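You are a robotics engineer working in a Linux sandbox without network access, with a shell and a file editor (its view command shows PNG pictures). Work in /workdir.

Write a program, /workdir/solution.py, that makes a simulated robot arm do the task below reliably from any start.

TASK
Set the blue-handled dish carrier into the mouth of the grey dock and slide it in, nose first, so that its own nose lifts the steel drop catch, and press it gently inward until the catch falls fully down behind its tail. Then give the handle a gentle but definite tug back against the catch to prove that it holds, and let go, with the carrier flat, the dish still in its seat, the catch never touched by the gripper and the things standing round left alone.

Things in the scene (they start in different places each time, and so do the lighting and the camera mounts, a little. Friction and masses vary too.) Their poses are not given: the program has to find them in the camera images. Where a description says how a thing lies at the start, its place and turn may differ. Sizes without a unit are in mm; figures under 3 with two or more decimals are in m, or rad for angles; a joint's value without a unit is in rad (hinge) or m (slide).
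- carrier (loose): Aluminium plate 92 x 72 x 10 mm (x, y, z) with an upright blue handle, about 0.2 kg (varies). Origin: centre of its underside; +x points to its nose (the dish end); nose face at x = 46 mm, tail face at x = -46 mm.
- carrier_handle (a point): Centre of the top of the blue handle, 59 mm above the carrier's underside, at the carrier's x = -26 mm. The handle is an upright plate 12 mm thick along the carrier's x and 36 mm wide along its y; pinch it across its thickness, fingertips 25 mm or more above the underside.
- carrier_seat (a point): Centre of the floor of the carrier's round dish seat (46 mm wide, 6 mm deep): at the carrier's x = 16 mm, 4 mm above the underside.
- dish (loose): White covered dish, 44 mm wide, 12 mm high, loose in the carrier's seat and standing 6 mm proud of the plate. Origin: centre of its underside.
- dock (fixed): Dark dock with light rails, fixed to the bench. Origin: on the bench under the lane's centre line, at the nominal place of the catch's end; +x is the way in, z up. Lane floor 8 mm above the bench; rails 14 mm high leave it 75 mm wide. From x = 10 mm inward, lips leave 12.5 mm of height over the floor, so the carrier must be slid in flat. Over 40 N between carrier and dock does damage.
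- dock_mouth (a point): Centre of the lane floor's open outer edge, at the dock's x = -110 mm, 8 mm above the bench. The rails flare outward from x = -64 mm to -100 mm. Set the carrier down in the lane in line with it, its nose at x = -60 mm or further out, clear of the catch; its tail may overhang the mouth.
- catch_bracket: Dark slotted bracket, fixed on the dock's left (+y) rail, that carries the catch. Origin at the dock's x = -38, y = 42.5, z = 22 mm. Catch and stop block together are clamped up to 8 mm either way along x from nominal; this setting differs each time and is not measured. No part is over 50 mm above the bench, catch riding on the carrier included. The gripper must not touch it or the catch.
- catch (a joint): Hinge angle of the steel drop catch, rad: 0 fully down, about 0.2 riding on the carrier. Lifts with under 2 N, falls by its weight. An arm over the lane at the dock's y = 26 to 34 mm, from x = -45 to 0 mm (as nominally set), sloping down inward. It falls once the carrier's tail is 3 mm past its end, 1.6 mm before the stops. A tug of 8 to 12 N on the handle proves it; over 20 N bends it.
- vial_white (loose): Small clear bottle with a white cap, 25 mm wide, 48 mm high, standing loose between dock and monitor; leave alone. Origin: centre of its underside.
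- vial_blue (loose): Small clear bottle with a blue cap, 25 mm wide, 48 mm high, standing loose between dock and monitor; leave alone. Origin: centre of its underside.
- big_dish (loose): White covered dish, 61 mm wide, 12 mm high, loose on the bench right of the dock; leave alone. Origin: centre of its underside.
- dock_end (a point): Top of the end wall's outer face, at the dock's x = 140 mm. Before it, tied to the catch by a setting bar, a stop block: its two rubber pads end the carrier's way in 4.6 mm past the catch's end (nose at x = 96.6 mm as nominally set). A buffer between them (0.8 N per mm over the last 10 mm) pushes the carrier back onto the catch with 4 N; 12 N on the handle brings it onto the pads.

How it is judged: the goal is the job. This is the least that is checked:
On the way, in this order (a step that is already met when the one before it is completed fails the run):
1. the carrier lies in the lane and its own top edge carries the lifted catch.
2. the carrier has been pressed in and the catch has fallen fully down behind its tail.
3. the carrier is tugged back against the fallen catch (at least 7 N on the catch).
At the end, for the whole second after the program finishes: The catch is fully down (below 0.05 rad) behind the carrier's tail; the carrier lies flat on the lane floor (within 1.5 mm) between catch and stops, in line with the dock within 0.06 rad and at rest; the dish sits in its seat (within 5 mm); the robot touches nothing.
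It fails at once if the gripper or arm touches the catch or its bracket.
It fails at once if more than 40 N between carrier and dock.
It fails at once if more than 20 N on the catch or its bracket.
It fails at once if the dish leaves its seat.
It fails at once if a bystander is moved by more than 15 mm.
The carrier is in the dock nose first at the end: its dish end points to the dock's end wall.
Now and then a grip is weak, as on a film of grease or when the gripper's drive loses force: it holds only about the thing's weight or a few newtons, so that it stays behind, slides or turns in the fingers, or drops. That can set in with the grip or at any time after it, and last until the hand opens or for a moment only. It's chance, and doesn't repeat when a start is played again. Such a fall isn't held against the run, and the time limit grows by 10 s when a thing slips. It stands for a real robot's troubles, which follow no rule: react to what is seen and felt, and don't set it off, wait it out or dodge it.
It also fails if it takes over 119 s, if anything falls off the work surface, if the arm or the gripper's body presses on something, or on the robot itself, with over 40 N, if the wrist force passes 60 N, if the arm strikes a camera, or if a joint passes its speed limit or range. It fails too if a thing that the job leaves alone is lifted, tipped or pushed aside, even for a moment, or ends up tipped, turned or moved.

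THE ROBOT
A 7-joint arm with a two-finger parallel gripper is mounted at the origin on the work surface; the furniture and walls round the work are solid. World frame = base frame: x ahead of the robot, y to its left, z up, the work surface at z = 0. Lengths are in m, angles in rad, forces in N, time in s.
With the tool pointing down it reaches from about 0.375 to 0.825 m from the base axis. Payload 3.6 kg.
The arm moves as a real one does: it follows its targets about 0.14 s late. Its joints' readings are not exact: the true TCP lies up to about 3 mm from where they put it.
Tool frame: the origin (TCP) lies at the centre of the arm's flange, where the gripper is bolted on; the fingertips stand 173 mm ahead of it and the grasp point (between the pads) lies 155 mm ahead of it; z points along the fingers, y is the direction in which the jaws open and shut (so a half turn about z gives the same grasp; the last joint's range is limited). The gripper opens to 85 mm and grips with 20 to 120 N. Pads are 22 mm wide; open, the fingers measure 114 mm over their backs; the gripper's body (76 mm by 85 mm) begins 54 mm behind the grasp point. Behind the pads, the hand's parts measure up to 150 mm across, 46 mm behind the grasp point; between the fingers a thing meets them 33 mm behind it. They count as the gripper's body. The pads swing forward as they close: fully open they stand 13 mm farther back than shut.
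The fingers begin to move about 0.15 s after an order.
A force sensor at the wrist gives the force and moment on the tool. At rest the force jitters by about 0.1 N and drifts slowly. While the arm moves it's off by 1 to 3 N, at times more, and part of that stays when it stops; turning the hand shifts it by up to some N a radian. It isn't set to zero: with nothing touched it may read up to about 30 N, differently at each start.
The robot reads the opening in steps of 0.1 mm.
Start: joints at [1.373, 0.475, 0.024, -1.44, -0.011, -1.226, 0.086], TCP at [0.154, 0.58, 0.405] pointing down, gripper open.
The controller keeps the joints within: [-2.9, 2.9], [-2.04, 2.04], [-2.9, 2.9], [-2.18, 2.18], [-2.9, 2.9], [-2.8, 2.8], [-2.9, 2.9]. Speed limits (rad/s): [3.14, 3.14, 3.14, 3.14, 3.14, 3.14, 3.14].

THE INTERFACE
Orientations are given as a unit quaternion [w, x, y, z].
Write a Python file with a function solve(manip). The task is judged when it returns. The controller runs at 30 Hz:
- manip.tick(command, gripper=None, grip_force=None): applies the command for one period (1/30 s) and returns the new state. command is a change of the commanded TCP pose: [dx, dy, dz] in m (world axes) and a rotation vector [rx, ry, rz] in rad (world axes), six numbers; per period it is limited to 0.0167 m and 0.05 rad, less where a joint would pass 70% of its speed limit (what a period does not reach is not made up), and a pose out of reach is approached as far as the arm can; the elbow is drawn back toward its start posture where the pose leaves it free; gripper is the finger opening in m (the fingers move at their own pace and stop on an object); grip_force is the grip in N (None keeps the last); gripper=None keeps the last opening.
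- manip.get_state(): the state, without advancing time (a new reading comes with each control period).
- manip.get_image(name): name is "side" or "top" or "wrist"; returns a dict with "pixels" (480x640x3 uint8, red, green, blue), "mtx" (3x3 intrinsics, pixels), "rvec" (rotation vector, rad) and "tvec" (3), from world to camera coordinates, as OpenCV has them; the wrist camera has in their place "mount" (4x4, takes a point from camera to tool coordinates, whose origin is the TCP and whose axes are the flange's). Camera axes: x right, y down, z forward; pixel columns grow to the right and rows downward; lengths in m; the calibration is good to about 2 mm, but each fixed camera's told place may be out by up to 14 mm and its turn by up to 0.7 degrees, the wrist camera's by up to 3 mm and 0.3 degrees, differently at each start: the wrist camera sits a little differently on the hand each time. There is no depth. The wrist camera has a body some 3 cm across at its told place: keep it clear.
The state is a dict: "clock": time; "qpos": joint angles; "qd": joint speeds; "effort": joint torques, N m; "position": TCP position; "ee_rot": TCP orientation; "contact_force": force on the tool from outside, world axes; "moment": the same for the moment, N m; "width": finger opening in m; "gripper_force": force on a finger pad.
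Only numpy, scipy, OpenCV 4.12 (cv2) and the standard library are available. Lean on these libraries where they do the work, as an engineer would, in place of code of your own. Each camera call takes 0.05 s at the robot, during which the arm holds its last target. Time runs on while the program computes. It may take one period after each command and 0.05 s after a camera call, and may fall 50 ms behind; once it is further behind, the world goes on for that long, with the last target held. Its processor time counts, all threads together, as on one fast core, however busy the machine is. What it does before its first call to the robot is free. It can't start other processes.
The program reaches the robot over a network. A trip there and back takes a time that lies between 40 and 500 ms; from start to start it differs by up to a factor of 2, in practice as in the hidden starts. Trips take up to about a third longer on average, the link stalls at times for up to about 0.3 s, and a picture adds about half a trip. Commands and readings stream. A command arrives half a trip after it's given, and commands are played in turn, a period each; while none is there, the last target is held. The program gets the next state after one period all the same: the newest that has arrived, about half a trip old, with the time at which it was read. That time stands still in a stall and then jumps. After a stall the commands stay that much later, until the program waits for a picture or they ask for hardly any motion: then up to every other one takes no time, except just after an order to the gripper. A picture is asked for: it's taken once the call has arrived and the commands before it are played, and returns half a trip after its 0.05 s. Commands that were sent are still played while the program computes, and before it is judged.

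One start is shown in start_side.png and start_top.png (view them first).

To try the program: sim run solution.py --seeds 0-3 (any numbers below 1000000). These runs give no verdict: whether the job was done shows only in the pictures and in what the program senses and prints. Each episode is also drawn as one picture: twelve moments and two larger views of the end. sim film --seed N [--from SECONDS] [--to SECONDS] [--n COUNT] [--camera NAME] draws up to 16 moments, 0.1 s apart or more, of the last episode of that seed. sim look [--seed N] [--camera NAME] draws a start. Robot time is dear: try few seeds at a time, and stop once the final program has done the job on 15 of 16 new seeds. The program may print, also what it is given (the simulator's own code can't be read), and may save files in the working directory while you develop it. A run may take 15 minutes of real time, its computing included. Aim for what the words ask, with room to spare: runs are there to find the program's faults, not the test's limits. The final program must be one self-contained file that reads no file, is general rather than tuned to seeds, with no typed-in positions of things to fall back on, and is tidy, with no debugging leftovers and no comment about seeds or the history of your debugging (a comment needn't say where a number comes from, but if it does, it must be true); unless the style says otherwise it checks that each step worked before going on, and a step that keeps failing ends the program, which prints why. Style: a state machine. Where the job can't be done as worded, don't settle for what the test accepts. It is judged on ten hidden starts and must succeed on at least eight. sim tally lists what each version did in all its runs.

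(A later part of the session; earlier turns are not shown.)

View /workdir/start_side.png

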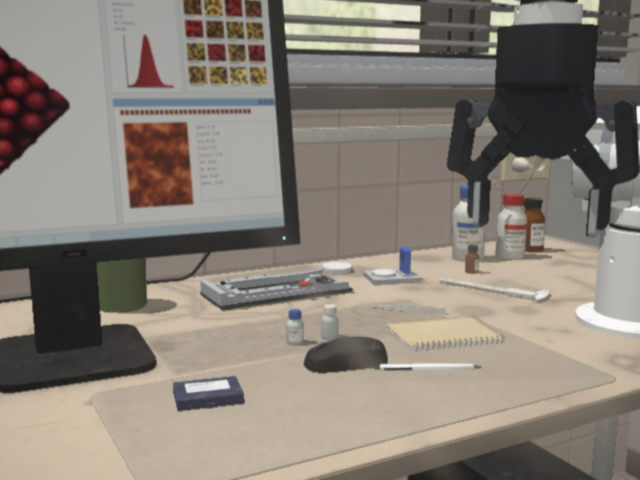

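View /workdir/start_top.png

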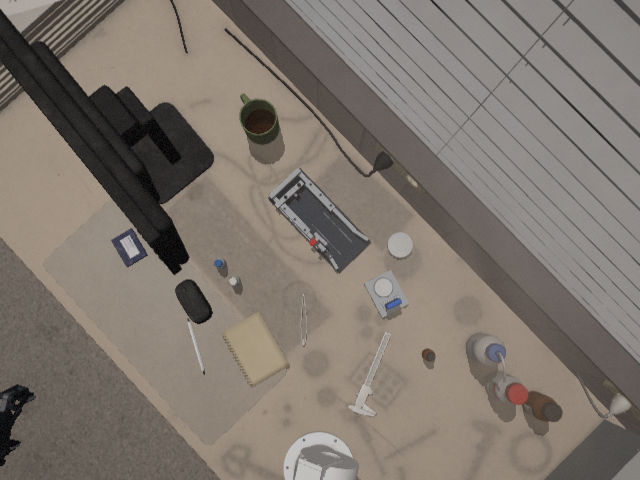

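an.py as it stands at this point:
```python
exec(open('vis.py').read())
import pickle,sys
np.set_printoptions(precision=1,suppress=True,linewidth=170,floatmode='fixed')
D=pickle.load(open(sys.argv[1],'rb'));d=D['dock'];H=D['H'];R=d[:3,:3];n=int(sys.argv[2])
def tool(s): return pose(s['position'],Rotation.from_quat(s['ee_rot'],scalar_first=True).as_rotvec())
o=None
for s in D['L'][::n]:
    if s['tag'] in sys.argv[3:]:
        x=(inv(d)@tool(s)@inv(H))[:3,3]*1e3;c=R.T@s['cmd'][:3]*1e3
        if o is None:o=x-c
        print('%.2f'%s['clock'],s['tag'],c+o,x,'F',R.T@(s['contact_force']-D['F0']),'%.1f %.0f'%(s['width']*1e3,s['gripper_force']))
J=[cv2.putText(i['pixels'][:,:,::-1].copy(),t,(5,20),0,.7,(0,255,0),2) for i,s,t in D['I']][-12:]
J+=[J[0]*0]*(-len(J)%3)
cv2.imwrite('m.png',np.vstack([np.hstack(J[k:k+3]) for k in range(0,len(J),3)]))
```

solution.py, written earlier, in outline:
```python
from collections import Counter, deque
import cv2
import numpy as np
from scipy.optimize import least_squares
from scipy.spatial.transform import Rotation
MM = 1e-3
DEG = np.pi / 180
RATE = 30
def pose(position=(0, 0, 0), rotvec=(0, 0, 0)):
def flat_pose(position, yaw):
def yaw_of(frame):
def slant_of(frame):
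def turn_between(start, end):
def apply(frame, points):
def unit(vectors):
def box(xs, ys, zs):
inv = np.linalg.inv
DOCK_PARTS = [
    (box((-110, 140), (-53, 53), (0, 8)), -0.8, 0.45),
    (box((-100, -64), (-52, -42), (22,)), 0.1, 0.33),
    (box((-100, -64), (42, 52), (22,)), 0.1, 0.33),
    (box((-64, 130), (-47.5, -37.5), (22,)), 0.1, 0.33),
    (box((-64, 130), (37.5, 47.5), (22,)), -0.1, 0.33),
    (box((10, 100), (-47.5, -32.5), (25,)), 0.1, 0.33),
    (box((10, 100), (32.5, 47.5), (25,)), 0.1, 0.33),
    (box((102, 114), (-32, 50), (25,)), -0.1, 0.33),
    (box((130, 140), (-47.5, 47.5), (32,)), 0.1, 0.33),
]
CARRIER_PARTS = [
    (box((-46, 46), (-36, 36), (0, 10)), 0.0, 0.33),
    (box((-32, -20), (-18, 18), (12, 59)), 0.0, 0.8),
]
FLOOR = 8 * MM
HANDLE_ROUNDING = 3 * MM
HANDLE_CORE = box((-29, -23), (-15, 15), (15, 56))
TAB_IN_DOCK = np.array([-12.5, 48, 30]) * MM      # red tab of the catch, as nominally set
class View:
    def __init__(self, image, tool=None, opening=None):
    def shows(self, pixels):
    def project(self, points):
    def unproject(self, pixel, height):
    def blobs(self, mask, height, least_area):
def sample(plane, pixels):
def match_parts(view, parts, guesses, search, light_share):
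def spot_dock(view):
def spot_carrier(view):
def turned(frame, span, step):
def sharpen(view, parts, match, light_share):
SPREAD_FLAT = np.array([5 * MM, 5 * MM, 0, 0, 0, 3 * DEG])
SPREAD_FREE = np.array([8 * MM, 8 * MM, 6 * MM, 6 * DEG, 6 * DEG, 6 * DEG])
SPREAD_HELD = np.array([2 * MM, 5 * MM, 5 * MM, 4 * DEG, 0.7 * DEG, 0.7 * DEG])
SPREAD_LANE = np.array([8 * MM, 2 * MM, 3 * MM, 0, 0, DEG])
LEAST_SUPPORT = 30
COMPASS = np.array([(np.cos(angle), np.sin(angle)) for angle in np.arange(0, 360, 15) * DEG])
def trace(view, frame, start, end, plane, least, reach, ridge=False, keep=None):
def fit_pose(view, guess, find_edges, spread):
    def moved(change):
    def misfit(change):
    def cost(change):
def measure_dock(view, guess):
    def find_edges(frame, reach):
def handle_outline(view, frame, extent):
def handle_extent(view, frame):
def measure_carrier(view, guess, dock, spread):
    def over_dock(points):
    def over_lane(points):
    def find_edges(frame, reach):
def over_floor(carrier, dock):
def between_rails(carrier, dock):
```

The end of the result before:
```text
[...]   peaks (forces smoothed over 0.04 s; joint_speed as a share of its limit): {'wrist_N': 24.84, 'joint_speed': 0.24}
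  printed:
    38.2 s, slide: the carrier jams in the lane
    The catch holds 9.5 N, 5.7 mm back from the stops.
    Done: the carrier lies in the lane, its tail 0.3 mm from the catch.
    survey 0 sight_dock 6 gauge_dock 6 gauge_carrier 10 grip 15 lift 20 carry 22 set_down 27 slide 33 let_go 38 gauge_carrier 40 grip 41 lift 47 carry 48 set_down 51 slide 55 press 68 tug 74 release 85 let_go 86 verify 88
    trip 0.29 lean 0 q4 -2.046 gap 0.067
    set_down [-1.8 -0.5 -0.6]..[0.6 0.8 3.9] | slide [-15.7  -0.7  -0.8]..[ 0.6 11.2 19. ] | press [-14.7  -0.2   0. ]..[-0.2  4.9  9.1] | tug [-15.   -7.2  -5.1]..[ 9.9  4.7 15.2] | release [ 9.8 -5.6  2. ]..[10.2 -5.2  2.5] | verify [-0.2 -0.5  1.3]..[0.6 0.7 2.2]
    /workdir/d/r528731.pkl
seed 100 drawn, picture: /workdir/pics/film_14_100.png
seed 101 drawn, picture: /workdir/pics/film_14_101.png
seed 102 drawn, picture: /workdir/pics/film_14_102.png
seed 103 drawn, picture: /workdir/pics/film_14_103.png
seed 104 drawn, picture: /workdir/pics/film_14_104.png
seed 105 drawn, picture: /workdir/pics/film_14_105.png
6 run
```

```bash
cd /workdir; for f in 536997 531936 503153 528731; do python3 an.py d/r$f.pkl 7 set_down slide | awk '$1<39' | tail -30; echo; done; python3 an.py d/r503153.pkl 10 tug
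cat > t6.py <<'E'
from solution import *
import pickle
def tool(s): return pose(s['position'],Rotation.from_quat(s['ee_rot'],scalar_first=True).as_rotvec())
J=[]
for f,tags in (('523332',['grip','lift']),('542711',['verify'])):
    D=pickle.load(open(f'd/r{f}.pkl','rb'))
    for t in tags:
        im,s,_=[x for x in D['I'] if x[2]==t][0];v=View(im,tool(s),s['width']);a=im['pixels'][:,:,::-1].copy();b=a.copy();b[v.blue]=(0,255,0);b[v.red]=(0,255,255);J.append(np.vstack([a,b]))
K=[]
for f in ('536997','503153','528731'):
    D=pickle.load(open(f'd/r{f}.pkl','rb'));K.append(np.vstack([[x for x in D['I'] if x[2]==t][1][0]['pixels'][:,:,::-1] for t in('carry','gauge_carrier')]))
cv2.imwrite('m.png',np.vstack([np.hstack(J),np.hstack(K)]))
E
python3 t6.py
```

View /workdir/m.png

```text
32.15 set_down [-123.0   -6.0    9.0] [-124.3   -5.5   10.2] F [ 0.2 -0.4  0.4] 10.9 58
32.42 set_down [-122.6   -6.0    8.7] [-123.9   -5.4    9.8] F [ 0.2 -0.2 -0.3] 10.9 58
32.65 set_down [-122.2   -6.0    8.4] [-123.5   -5.3    9.3] F [ 0.2 -0.3  0.1] 10.9 58
32.86 set_down [-121.7   -6.0    8.1] [-123.1   -5.2    8.9] F [ 0.2 -0.4 -0.1] 10.9 58
33.08 set_down [-121.3   -6.0    7.8] [-122.4   -5.7    8.8] F [ 0.3 -0.2  0.1] 10.9 58
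33.34 set_down [-120.9   -6.0    7.6] [-121.8   -5.9    8.7] F [ 0.4 -0.2 -0.1] 10.9 58
33.58 set_down [-120.4   -6.0    7.3] [-121.4   -6.0    8.4] F [ 0.2 -0.3  0.1] 10.9 58
33.81 set_down [-120.0   -6.0    7.0] [-121.1   -6.1    8.2] F [-0.5  0.4  2.0] 10.9 59
34.06 slide [-119.5   -6.0    7.6] [-121.2   -6.1    8.0] F [-2.9  4.1  9.6] 10.9 60
34.24 slide [-119.1   -5.9    7.8] [-121.3   -6.1    8.0] F [-3.4  5.5 12.2] 10.9 60
34.51 slide [-118.9   -5.7    8.0] [-121.2   -6.1    8.0] F [-4.0  5.8 11.1] 10.9 60
34.75 slide [-118.7   -5.5    8.3] [-120.8   -6.5    8.1] F [-1.3  1.9  4.2] 10.9 59
34.93 slide [-117.8   -5.5    8.3] [-120.2   -6.7    8.2] F [-0.1 -0.2  0.2] 10.9 58
35.20 slide [-116.8   -5.5    8.2] [-118.7   -5.8    8.2] F [ 0.2 -0.0  0.1] 10.9 58
35.40 slide [-115.6   -5.5    8.2] [-118.1   -5.3    8.2] F [ 0.1 -0.2  0.6] 10.9 58
35.69 slide [-114.2   -5.5    8.2] [-116.8   -5.2    8.5] F [-0.0  0.0 -0.0] 10.9 58
35.91 slide [-112.6   -5.5    8.1] [-115.6   -5.3    8.8] F [0.3 0.2 0.0] 10.9 58
36.15 slide [-110.8   -5.5    8.1] [-114.2   -5.4    9.3] F [ 0.3 -0.3 -0.3] 10.9 58
36.34 slide [-108.7   -5.4    8.0] [-112.8   -5.6    9.6] F [-0.3 -0.2  0.0] 10.9 58
36.62 slide [-106.3   -5.4    8.0] [-110.9   -5.3    8.9] F [0.1 0.1 0.2] 10.9 58
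36.86 slide [-103.6   -5.4    7.9] [-110.0   -5.0    8.5] F [-3.4  1.3  2.5] 10.9 59
37.10 slide [-100.8   -5.4    8.0] [-109.6   -4.8    8.3] F [-7.5  3.2  5.6] 10.9 59
37.23 slide [-98.1  -5.3   8.1] [-109.6   -4.9    8.3] F [-8.5  5.0  6.8] 10.9 60
37.53 slide [-96.0  -5.1   8.2] [-109.7   -5.1    8.4] F [-14.4   7.9  12.3] 10.9 60
37.79 slide [-96.8  -4.8   8.5] [-109.3   -4.7    8.4] F [-20.9   9.5  17.9] 10.9 61
38.01 slide [-98.6  -4.6   8.7] [-109.1   -4.5    8.5] F [-24.8  10.5  21.0] 10.9 62
38.26 slide [-100.5   -4.3    9.0] [-109.0   -4.5    8.5] F [-24.5  10.6  20.1] 10.9 62
38.48 slide [-102.4   -4.1    9.2] [-109.0   -4.5    8.5] F [-24.5  10.2  19.9] 10.9 62
38.73 slide [-103.7   -3.9    9.4] [-109.2   -4.7    8.5] F [-19.9  10.4  18.4] 10.9 61
38.96 slide [-103.7   -3.9    9.4] [-109.3   -4.8    8.4] F [-16.2   8.1  15.3] 10.9 61

30.26 set_down [-125.0    0.4   13.2] [-126.2    0.4   16.2] F [ 0.2 -0.4 -0.2] 10.9 59
30.53 set_down [-124.5    0.4   12.3] [-125.3    0.4   14.0] F [-0.3 -0.1 -0.1] 10.9 59
30.77 set_down [-124.1    0.4   11.7] [-124.8    0.4   12.8] F [-0.0 -0.2 -0.0] 10.9 59
30.99 set_down [-123.7    0.4   11.3] [-124.4    0.4   12.0] F [ 0.1 -0.0  0.3] 10.9 59
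31.23 set_down [-123.3    0.4   11.0] [-124.0    0.4   11.4] F [ 0.0 -0.2  0.1] 10.9 59
31.47 set_down [-122.8    0.4   10.7] [-123.6    0.4   11.0] F [ 0.0 -0.1  0.0] 10.9 59
31.70 set_down [-122.4    0.4   10.4] [-123.1    0.4   10.6] F [-0.0 -0.2 -0.1] 10.9 59
31.91 set_down [-122.0    0.4   10.1] [-122.8    0.4   10.4] F [-0.4 -0.2  0.1] 10.9 59
32.17 set_down [-121.6    0.4    9.9] [-122.3    0.4   10.1] F [-0.2 -0.1 -0.1] 10.9 59
32.40 set_down [-121.1    0.4    9.6] [-121.9    0.4    9.8] F [-0.2 -0.0  0.0] 10.9 59
32.63 set_down [-120.7    0.4    9.3] [-121.5    0.4    9.5] F [-0.5 -0.1 -0.3] 10.9 59
32.86 set_down [-120.3    0.4    9.0] [-121.1    0.4    9.2] F [ 0.2  0.1 -0.1] 10.9 59
33.11 set_down [-119.9    0.4    8.7] [-120.6    0.4    8.9] F [ 0.0  0.2 -0.0] 10.9 59
33.33 set_down [-119.5    0.4    8.4] [-120.3    0.5    8.6] F [-0.1 -0.2  0.0] 10.9 59
33.57 set_down [-119.0    0.4    8.2] [-119.9    0.5    8.3] F [-0.1  0.2  0.0] 10.9 59
33.79 set_down [-118.6    0.4    7.9] [-119.6    0.5    8.0] F [-0.4 -0.2 -0.1] 10.9 59
34.02 set_down [-118.2    0.4    7.6] [-119.3    0.6    7.8] F [-0.8  0.4  1.2] 10.9 59
34.27 slide [-117.7    0.4    8.1] [-119.3    0.5    7.7] F [-3.6  2.1  8.0] 10.9 60
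34.51 slide [-117.3    0.5    8.3] [-119.2    0.4    7.6] F [-4.8  3.2 13.0] 10.9 61
34.73 slide [-117.1    0.6    8.6] [-119.2    0.3    7.5] F [-6.1  4.0 16.3] 10.9 61
34.97 slide [-117.0    0.7    8.8] [-119.3    0.4    7.5] F [-6.5  4.3 19.4] 10.9 62
35.17 slide [-116.8    0.8    9.1] [-119.3    0.4    7.4] F [-6.7  4.5 22.1] 10.9 62
35.42 slide [-116.6    1.0    9.3] [-119.4    0.4    7.4] F [-7.5  5.2 25.3] 10.9 63
35.67 slide [-117.3    1.1    9.6] [-119.4    0.4    7.3] F [-8.0  5.2 28.3] 10.9 63
35.90 slide [-119.2    1.2    9.8] [-119.4    0.4    7.4] F [-7.7  5.1 24.9] 10.9 63
36.12 slide [-121.0    1.4   10.1] [-119.3    0.4    7.5] F [-7.2  5.0 18.4] 10.9 62
36.37 slide [-122.9    1.5   10.3] [-119.1    0.3    7.6] F [-0.9  1.1  8.1] 10.9 60
36.59 slide [-124.5    1.5   10.4] [-119.8    0.8    7.8] F [-0.3 -0.1 -0.6] 10.9 59
36.77 slide [-124.5    1.5   10.4] [-122.7    2.0    8.9] F [-0.1 -0.1 -0.1] 10.9 59
36.98 slide [-124.5    1.5   10.4] [-124.0    1.7    9.8] F [-0.1  0.0  0.1] 10.9 59

29.73 set_down [-121.8   -1.6   10.3] [-122.9   -1.4   10.6] F [ 0.2 -0.0  0.2] 10.9 60
29.95 set_down [-121.4   -1.6   10.0] [-122.5   -1.4   10.3] F [-0.2 -0.2  0.1] 10.9 60
30.16 set_down [-120.9   -1.6    9.7] [-122.1   -1.4   10.0] F [-0.1 -0.1 -0.2] 10.9 60
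30.41 set_down [-120.5   -1.6    9.4] [-121.6   -1.4    9.7] F [ 0.1 -0.0  0.1] 10.9 60
30.66 set_down [-120.0   -1.6    9.1] [-121.2   -1.5    9.4] F [ 0.1 -0.1 -0.0] 10.9 60
30.91 set_down [-119.6   -1.6    8.8] [-120.6   -1.5    9.0] F [-0.1 -0.1  0.1] 10.9 60
31.08 set_down [-119.1   -1.6    8.5] [-120.3   -1.5    8.8] F [-0.1 -0.2 -0.4] 10.9 60
31.28 set_down [-118.7   -1.6    8.2] [-119.9   -1.5    8.6] F [-0.0 -0.3 -0.2] 10.9 60
31.59 set_down [-118.2   -1.6    7.9] [-119.4   -1.5    8.2] F [-0.9  0.0  1.3] 10.9 60
31.84 slide [-117.7   -1.6    8.4] [-119.3   -1.5    8.1] F [-4.7  1.8  9.4] 10.9 61
32.00 slide [-117.4   -1.6    8.7] [-119.4   -1.5    8.0] F [-6.9  2.8 13.3] 10.9 62
32.31 slide [-116.6   -1.5    8.7] [-117.7   -1.8    8.2] F [-0.5 -0.4  0.4] 10.9 60
32.51 slide [-115.6   -1.6    8.7] [-117.3   -1.6    8.2] F [-0.1 -0.0  0.2] 10.9 60
32.77 slide [-114.5   -1.6    8.6] [-116.5   -1.4    8.5] F [ 0.0 -0.1 -0.0] 10.9 60
33.00 slide [-113.2   -1.5    8.6] [-115.6   -1.4    8.5] F [-0.1 -0.3 -0.1] 10.9 60
33.22 slide [-111.8   -1.5    8.6] [-114.7   -1.4    8.4] F [-0.2 -0.3  0.0] 10.9 60
33.46 slide [-110.1   -1.6    8.5] [-113.3   -1.4    8.3] F [-0.4 -0.2 -0.1] 10.9 60
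33.65 slide [-108.2   -1.6    8.5] [-112.1   -1.4    8.3] F [-0.1 -0.1 -0.4] 10.9 60
33.93 slide [-106.0   -1.6    8.4] [-110.8   -1.3    8.2] F [-2.7  0.9  3.0] 10.9 60
34.17 slide [-103.9   -1.5    8.5] [-110.6   -1.3    8.1] F [-8.9  3.9 10.1] 10.9 61
34.40 slide [-103.0   -1.4    8.7] [-110.5   -1.3    8.0] F [-14.4   6.4  17.5] 10.9 62
34.64 slide [-104.5   -1.2    9.0] [-110.5   -1.3    8.0] F [-18.2   8.3  21.7] 10.9 63
34.85 slide [-106.4   -0.9    9.3] [-110.4   -1.3    8.0] F [-18.8   8.4  21.7] 10.9 63
35.11 slide [-108.3   -0.6    9.5] [-110.4   -1.3    8.0] F [-20.9  10.4  25.0] 10.9 63
35.33 slide [-110.1   -0.4    9.8] [-110.5   -1.3    7.9] F [-16.0   8.0  23.1] 10.9 63
35.55 slide [-110.9   -0.3    9.9] [-110.4   -1.3    8.0] F [-10.3   5.3  15.3] 10.9 62
35.77 slide [-110.9   -0.3    9.9] [-110.4   -1.4    8.0] F [-5.7  3.3  8.6] 10.9 61
36.04 slide [-110.9   -0.3    9.9] [-110.8   -1.2    8.4] F [-0.4  0.1 -0.4] 10.9 60
36.22 slide [-110.9   -0.3    9.9] [-111.0   -0.9    9.2] F [-0.2 -0.0 -0.0] 10.9 60
36.51 slide [-110.9   -0.3    9.9] [-111.2   -0.4    9.7] F [-0.2 -0.1 -0.0] 10.9 60

31.21 set_down [-122.4   -1.1   10.0] [-122.8   -0.9   10.1] F [-0.2  0.1 -0.0] 10.9 59
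31.47 set_down [-121.9   -1.1    9.7] [-122.3   -0.9    9.8] F [-0.1  0.0  0.0] 10.9 59
31.68 set_down [-121.5   -1.1    9.4] [-121.9   -0.9    9.5] F [-0.2 -0.2  0.0] 10.9 59
31.87 set_down [-121.0   -1.1    9.1] [-121.6   -0.9    9.3] F [-0.1 -0.3 -0.1] 10.9 59
32.16 set_down [-120.6   -1.1    8.8] [-121.0   -0.9    8.9] F [ 0.2 -0.0  0.0] 10.9 59
32.39 set_down [-120.1   -1.1    8.5] [-120.6   -0.9    8.6] F [0.2 0.0 0.2] 10.9 59
32.58 set_down [-119.6   -1.1    8.2] [-120.3   -0.9    8.4] F [-0.1  0.1  0.1] 10.9 59
32.83 slide [-119.2   -1.1    8.6] [-120.0   -0.9    8.1] F [-1.5  1.4  3.7] 10.9 60
33.06 slide [-118.6   -1.0    8.7] [-120.0   -1.0    8.0] F [-4.3  4.3 10.4] 10.9 61
33.33 slide [-118.0   -0.9    8.9] [-118.8   -1.6    8.2] F [0.1 0.0 0.1] 10.9 59
33.54 slide [-117.1   -0.9    8.8] [-118.1   -1.5    8.3] F [-0.2  0.2  0.2] 10.9 59
33.78 slide [-116.0   -0.9    8.8] [-117.6   -1.2    8.6] F [ 0.0  0.1 -0.2] 10.9 59
34.02 slide [-114.8   -0.9    8.7] [-116.8   -1.1    8.5] F [-0.1  0.1 -0.1] 10.9 59
34.27 slide [-113.4   -0.9    8.7] [-115.8   -1.1    8.4] F [0.1 0.1 0.1] 10.9 59
34.48 slide [-111.8   -0.9    8.6] [-114.4   -0.8    8.3] F [ 0.2 -0.1 -0.0] 10.9 59
34.73 slide [-110.0   -0.9    8.6] [-112.9   -0.7    8.3] F [-0.0 -0.4 -0.0] 10.9 59
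34.97 slide [-107.9   -0.9    8.5] [-111.3   -0.8    8.2] F [ 0.0 -0.0  0.6] 10.9 59
35.19 slide [-105.4   -0.9    8.5] [-109.4   -0.8    8.2] F [ 0.1  0.1 -0.0] 10.9 59
35.42 slide [-102.6   -0.9    8.5] [-108.2   -0.8    8.1] F [-2.8  1.9  3.8] 10.9 60
35.67 slide [-100.4   -0.8    8.6] [-108.2   -1.0    8.1] F [-7.8  6.8 12.7] 10.9 61
35.89 slide [-99.7  -0.6   8.9] [-108.1   -1.1    8.1] F [-12.9  10.4  18.5] 10.9 62
36.08 slide [-98.9  -0.3   9.1] [-108.1   -1.1    8.1] F [-13.9  11.1  18.8] 10.9 62
36.37 slide [-98.2  -0.1   9.4] [-108.0   -1.2    8.2] F [-14.2  10.6  16.2] 10.9 62
36.60 slide [-97.8   0.2   9.7] [-107.8   -1.1    8.3] F [-14.4   9.8  15.1] 10.9 62
36.81 slide [-99.7   0.5   9.9] [-107.6   -1.0    8.4] F [-15.3   9.4  14.3] 10.9 61
37.05 slide [-101.6    0.7   10.2] [-107.5   -0.9    8.5] F [-15.6   8.9  13.8] 10.9 61
37.30 slide [-103.4    1.0   10.5] [-107.6   -0.9    8.5] F [-15.6   8.3  13.9] 10.9 61
37.48 slide [-105.3    1.2   10.7] [-107.7   -0.9    8.4] F [-13.4   7.0  14.4] 10.9 61
37.72 slide [-105.6    1.3   10.8] [-107.7   -1.0    8.3] F [-9.5  5.2  9.5] 10.9 61
37.99 slide [-105.6    1.3   10.8] [-107.5   -0.6    8.4] F [-6.6  1.5  5.1] 10.9 60

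72.90 tug [47.9 -0.7  9.5] [47.9 -0.7  9.5] F [-14.7   2.4   9.7] 10.9 61
73.17 tug [46.2 -0.6  9.8] [47.9 -0.7  9.5] F [-14.4   2.0   8.9] 10.9 61
73.58 tug [44.5 -0.5 10.0] [47.9 -0.7  9.5] F [-14.5   2.6   9.1] 10.9 61
73.87 tug [42.9 -0.4 10.2] [47.7 -0.7  9.2] F [-12.8   1.8  11.5] 10.9 61
74.24 tug [41.2 -0.3 10.5] [47.6 -0.6  9.1] F [-7.9 -0.2  8.4] 10.9 61
74.58 tug [39.6 -0.3 10.7] [47.4 -0.2  9.2] F [-4.1 -1.0  4.2] 10.9 60
74.91 tug [38.1 -0.4 10.6] [44.1  0.2 10.0] F [-4.5 -1.9 -1.9] 10.9 59
75.24 tug [36.7 -0.5 10.3] [43.6  0.4 11.1] F [-1.7 -1.9 -9.1] 10.9 58
75.56 tug [35.8 -0.6 10.0] [43.3  0.4 11.3] F [  0.8  -2.3 -14.1] 10.9 58
75.90 tug [35.1 -0.7  9.7] [43.0  0.2 11.5] F [  5.9  -3.8 -19.4] 10.9 58
76.23 tug [34.8 -0.9  9.5] [42.9  0.2 11.6] F [  7.7  -3.6 -19.1] 10.9 59
76.53 tug [34.5 -1.0  9.2] [42.8  0.2 11.6] F [  8.3  -2.8 -17.2] 10.9 59
76.86 tug [34.2 -1.1  8.9] [42.8  0.3 11.5] F [  8.4  -3.2 -16.1] 10.9 59
77.22 tug [34.0 -1.3  8.6] [42.8  0.3 11.5] F [  8.2  -2.9 -14.7] 10.9 59
77.58 tug [33.7 -1.4  8.3] [42.8  0.3 11.5] F [  8.5  -2.8 -13.5] 10.9 59
77.90 tug [33.5 -1.5  8.1] [42.8  0.3 11.5] F [  7.9  -3.2 -12.6] 10.9 59
78.24 tug [33.2 -1.7  7.8] [42.8  0.3 11.4] F [  7.8  -3.0 -10.9] 10.9 60
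78.57 tug [32.9 -1.8  7.5] [42.7  0.3 11.4] F [  7.8  -3.1 -10.1] 10.9 60
78.92 tug [32.6 -1.9  7.2] [42.7  0.3 11.4] F [ 7.8 -2.8 -8.4] 10.9 60
79.21 tug [32.4 -2.0  7.0] [42.7  0.3 11.4] F [ 7.6 -2.6 -7.6] 10.9 60
79.54 tug [32.1 -2.2  6.7] [42.6  0.4 11.3] F [ 7.4 -2.4 -6.3] 10.9 60
79.90 tug [31.8 -2.3  6.4] [42.6  0.4 11.2] F [ 7.4 -2.4 -5.5] 10.9 60
80.22 tug [31.4 -2.4  6.1] [42.5  0.5 11.2] F [ 7.4 -2.4 -4.2] 10.9 61
80.57 tug [31.1 -2.5  5.8] [42.1  0.7 10.9] F [ 6.3 -1.8 -3.9] 10.9 61
80.91 tug [30.7 -2.6  5.6] [42.1  0.7 10.8] F [ 6.3 -2.1 -2.2] 10.9 61
81.24 tug [30.4 -2.7  5.5] [42.1  0.7 10.8] F [ 7.1 -2.0 -2.3] 10.9 61
81.56 tug [30.0 -2.8  5.5] [42.1  0.7 10.8] F [ 7.7 -2.3 -2.2] 10.9 61
81.91 tug [29.8 -2.9  5.5] [42.0  0.7 10.8] F [ 8.4 -2.9 -2.9] 10.9 61
82.24 tug [29.5 -3.0  5.5] [42.0  0.7 10.8] F [ 9.5 -2.6 -3.5] 10.9 61
82.56 tug [29.4 -3.1  5.5] [42.0  0.7 10.8] F [ 9.7 -3.0 -3.9] 10.9 61
```

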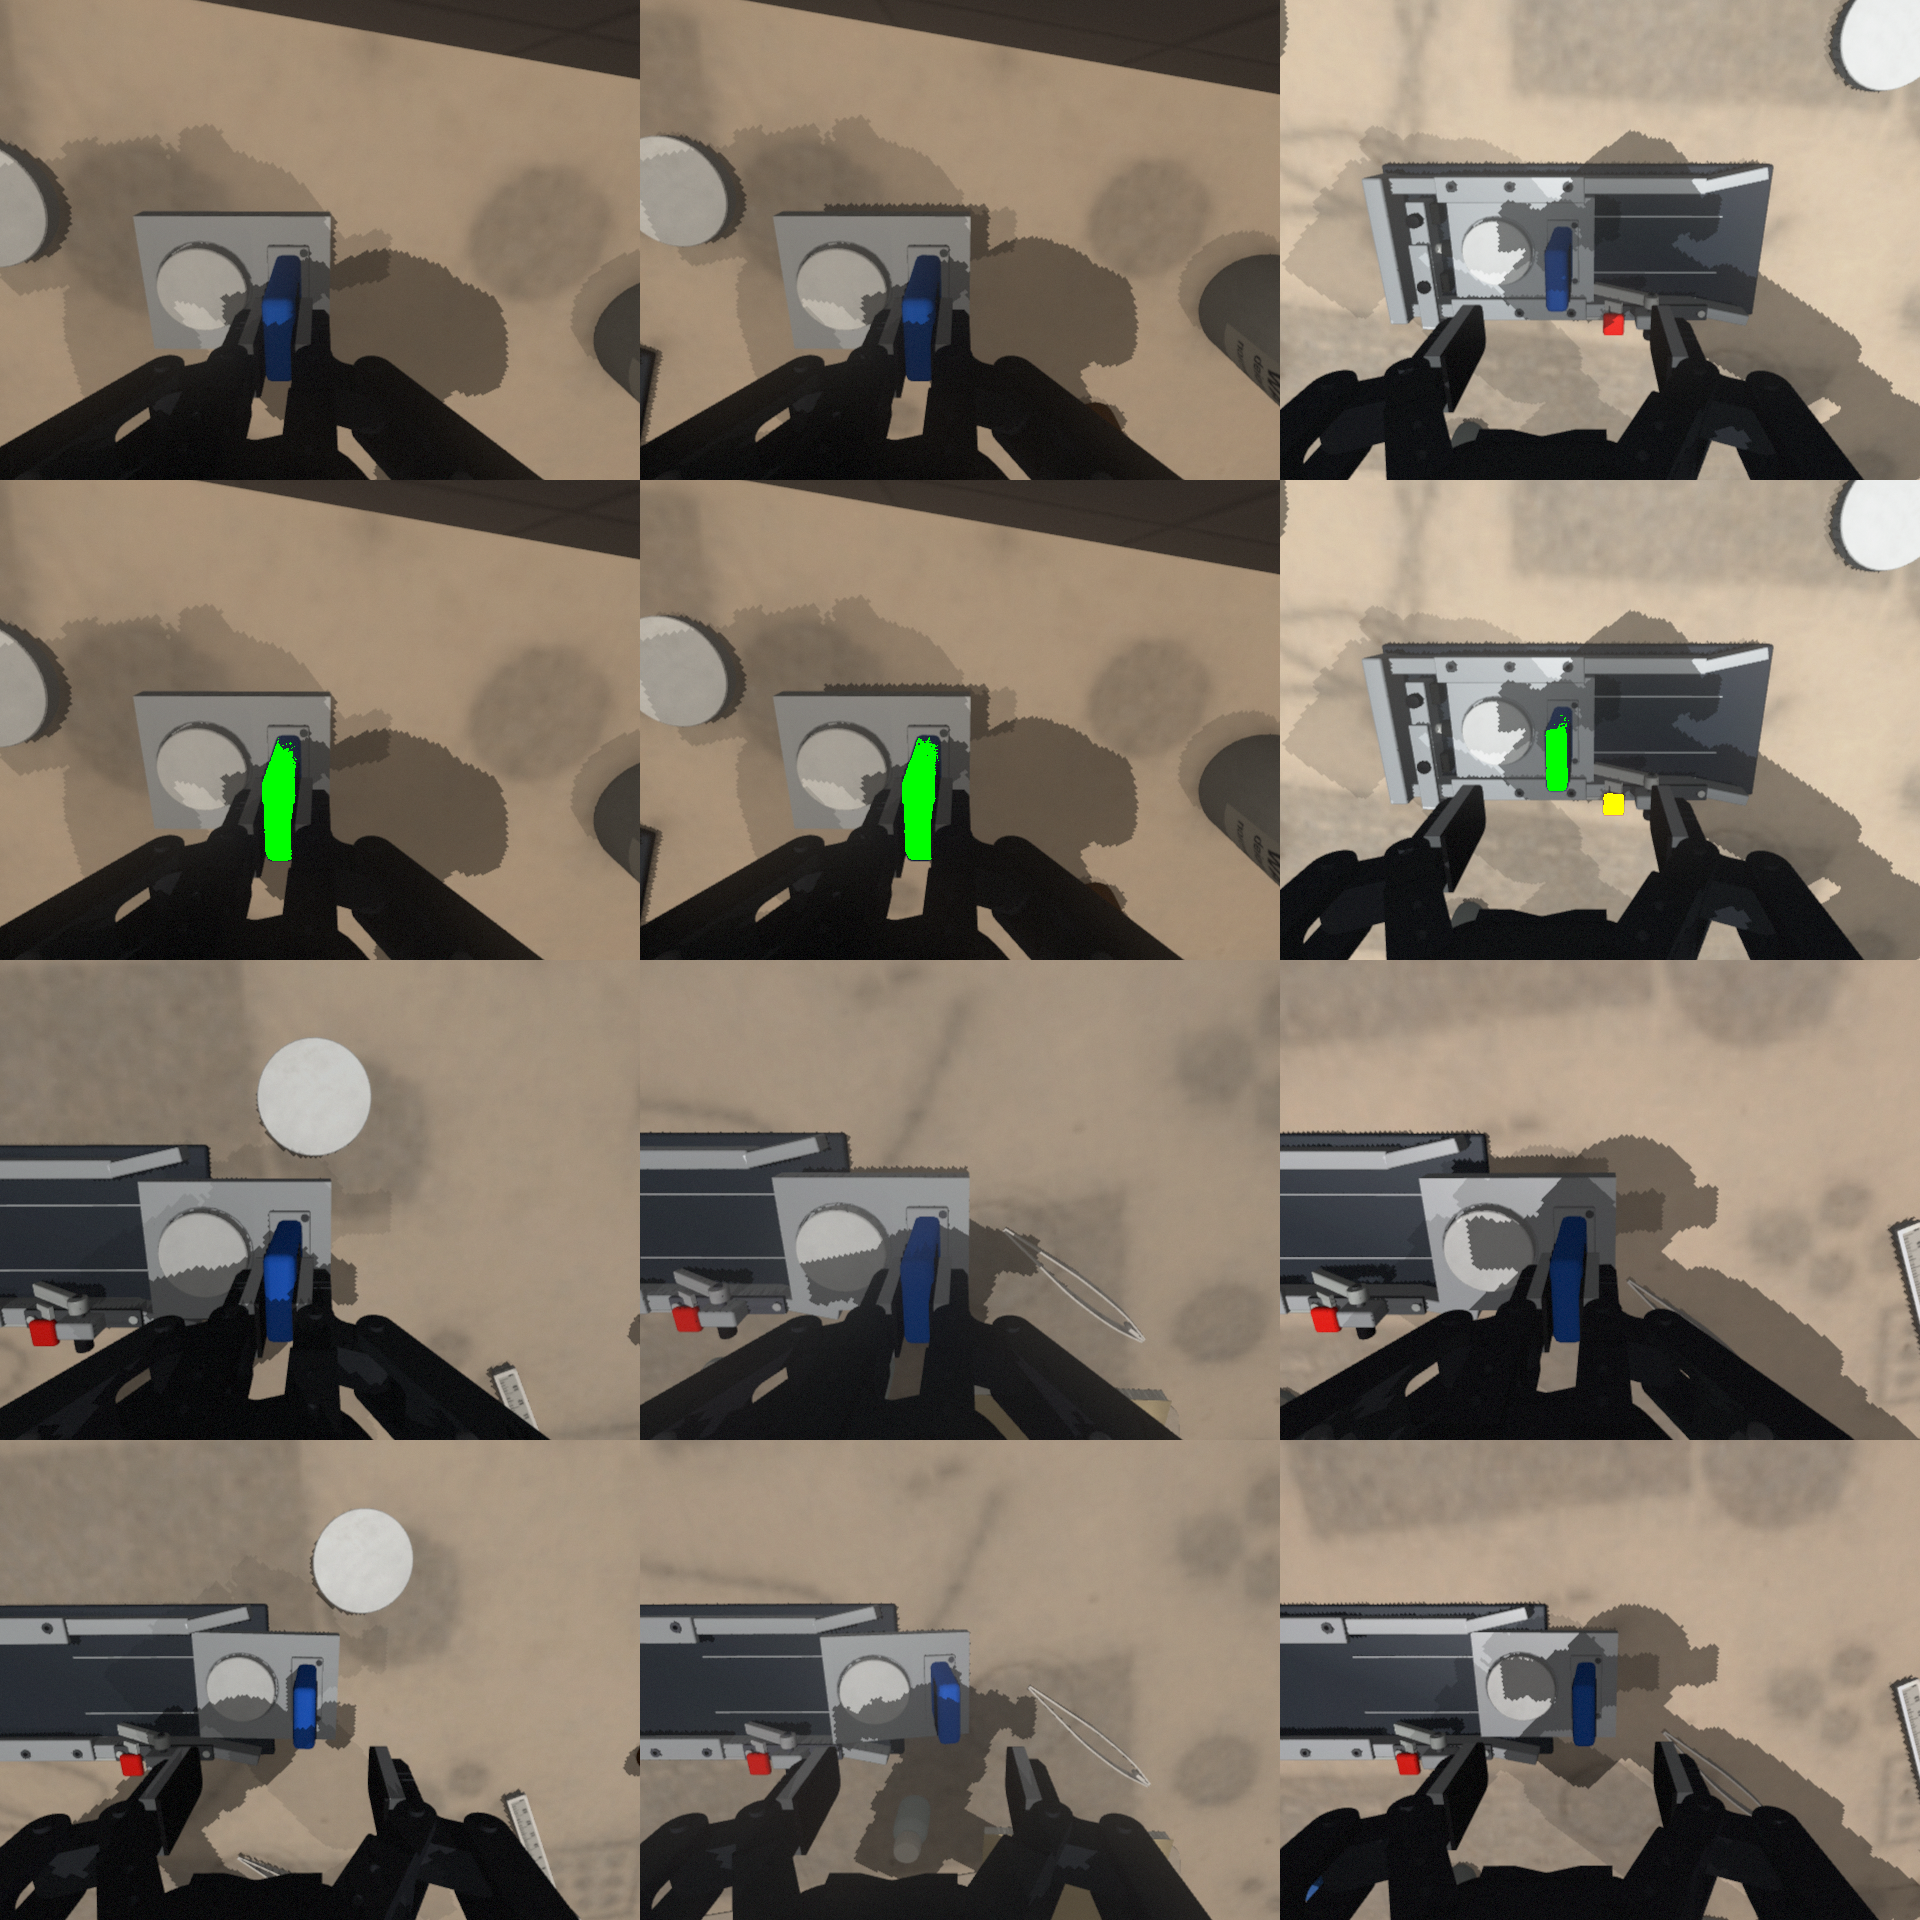

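```bash
cd /workdir; cat > t7.py <<'E'
from solution import *
import solution,pickle,glob
np.set_printoptions(precision=1,suppress=True,linewidth=170)
def tool(s): return pose(s['position'],Rotation.from_quat(s['ee_rot'],scalar_first=True).as_rotvec())
J=[]
for f in sorted(glob.glob('d/r*.pkl')):
    D=pickle.load(open(f,'rb'));d=D['dock'];H=D['H'];print(f);seen=set()
    for im,s,t in D['I']:
        if 'mount' not in im: continue
        g=tool(s)@inv(H)
        if t in('grip','verify') and t not in seen:
            seen.add(t);v=View(im,tool(s),s['width']);a=im['pixels'][:,:,::-1];F=np.log(cv2.GaussianBlur(a.astype('f4'),(0,0),.7)+4)
            P=cv2.GaussianBlur(a.astype('f4'),(0,0),.7)
            b=a.copy();b[(F[...,0]-F[...,1]>.2)&(F[...,0]-F[...,2]>.28)&(P[...,0]-P[...,1]>11)]=(0,255,0)
            J.append(np.vstack([a[200:400,210:400],b[200:400,210:400]]))
        if t=='carry' and (inv(d)@g)[0,3]>-.14:
            v=View(im,tool(s),s['width']);o=[]
            for z in(0,.004):
                solution.SPREAD_FLAT[2]=z
                d2=measure_dock(v,d)
                def fe(frame,reach): return np.vstack([trace(v, frame, (-68, y, 8), (17, y, 8), v.light, 0.1, reach, ridge=True) for y in(-20,20)]+[trace(v, frame, (7, -37.5, 22), (-61, -37.5, 22), v.light, 0.1, reach)])
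                d2,n2=fit_pose(v,d,fe,[0,.003,z,0,0,.002])
                c,n=measure_carrier(v,g,d,[.003,.005,z,0,0,.005]);r=inv(d2)@c
                o+=[n2,n,'dock',(inv(d)@d2)[1:3,3]*1e3,'rel',r[:3,3]*1e3,round(yaw_of(r)/DEG,2)]
            print('  %.0f'%s['clock'],*o)
J+=[J[0]*0]*(-len(J)%10)
cv2.imwrite('m.png',np.vstack([np.hstack(J[k:k+10]) for k in range(0,len(J),10)]))
E
python3 t7.py
```

View /workdir/m.png

```text
d/r503153.pkl
  26 70 66 dock [0.9 0. ] rel [-131.3   -2.3   31.1] -0.33 70 63 dock [0.6 0.6] rel [-131.7   -2.3   31.3] -0.06
  49 70 63 dock [1. 0.] rel [-132.   -1.   31.] -0.08 69 62 dock [0.7 0.8] rel [-132.    -0.8   30.1] -0.05
d/r518233.pkl
  27 68 49 dock [1.3 0. ] rel [-118.    -1.5   29.8] -0.3 68 61 dock [0.3 2.8] rel [-118.3   -0.7   28.4] -0.07
  30 63 54 dock [1.3 0. ] rel [-118.5   -1.1   12.3] -0.32 63 63 dock [0.2 2.4] rel [-118.7   -0.4   11.3] -0.1
d/r523332.pkl
d/r523821.pkl
  27 49 46 dock [1. 0.] rel [-128.4   -1.    31.2] -0.16 64 64 dock [-0.5  3.5] rel [-129.4   -0.1   29.6] 0.04
d/r528731.pkl
  27 70 66 dock [1.4 0. ] rel [-135.8   -2.3   31.2] 0.04 68 65 dock [0.6 1.8] rel [-135.9   -1.8   29.7] 0.14
  51 70 56 dock [1.8 0. ] rel [-134.8   -2.1   31.1] 0.4 70 62 dock [1.5 0.6] rel [-134.6   -1.8   29.8] 0.29
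d/r531936.pkl
  28 69 42 dock [1.1 0. ] rel [-132.5   -2.4   31. ] 0.36 71 63 dock [ 1.9 -2.5] rel [-132.1   -2.6   31.1] 0.06
  50 69 62 dock [1.1 0. ] rel [-131.7   -0.9   30.8] 0.13 70 62 dock [ 1.9 -2.7] rel [-131.7   -1.7   33.6] 0.16
d/r536997.pkl
  28 70 41 dock [1.3 0. ] rel [-134.4   -3.8   30.2] -0.34 68 42 dock [0.8 1.5] rel [-134.3   -3.3   28.5] -0.34
  53 70 66 dock [1.6 0. ] rel [-132.1   -1.3   31.1] -0.22 68 65 dock [0.7 2.3] rel [-132.3   -0.7   29.6] 0.04
d/r541418.pkl
  30 70 50 dock [0.6 0. ] rel [-121.6   -0.9   31. ] -0.25 70 53 dock [-0.1  2.1] rel [-121.4   -0.3   28.5] -0.37
d/r542711.pkl
  27 70 61 dock [1.2 0. ] rel [-133.6   -0.9   31. ] -0.16 69 63 dock [1.  0.6] rel [-133.5   -0.6   30.1] -0.18
d/r556907.pkl
  40 72 61 dock [1.1 0. ] rel [-132.3   -0.9   30.6] -0.05 72 57 dock [1.1 0.2] rel [-132.5   -1.    31. ] 0.12
```

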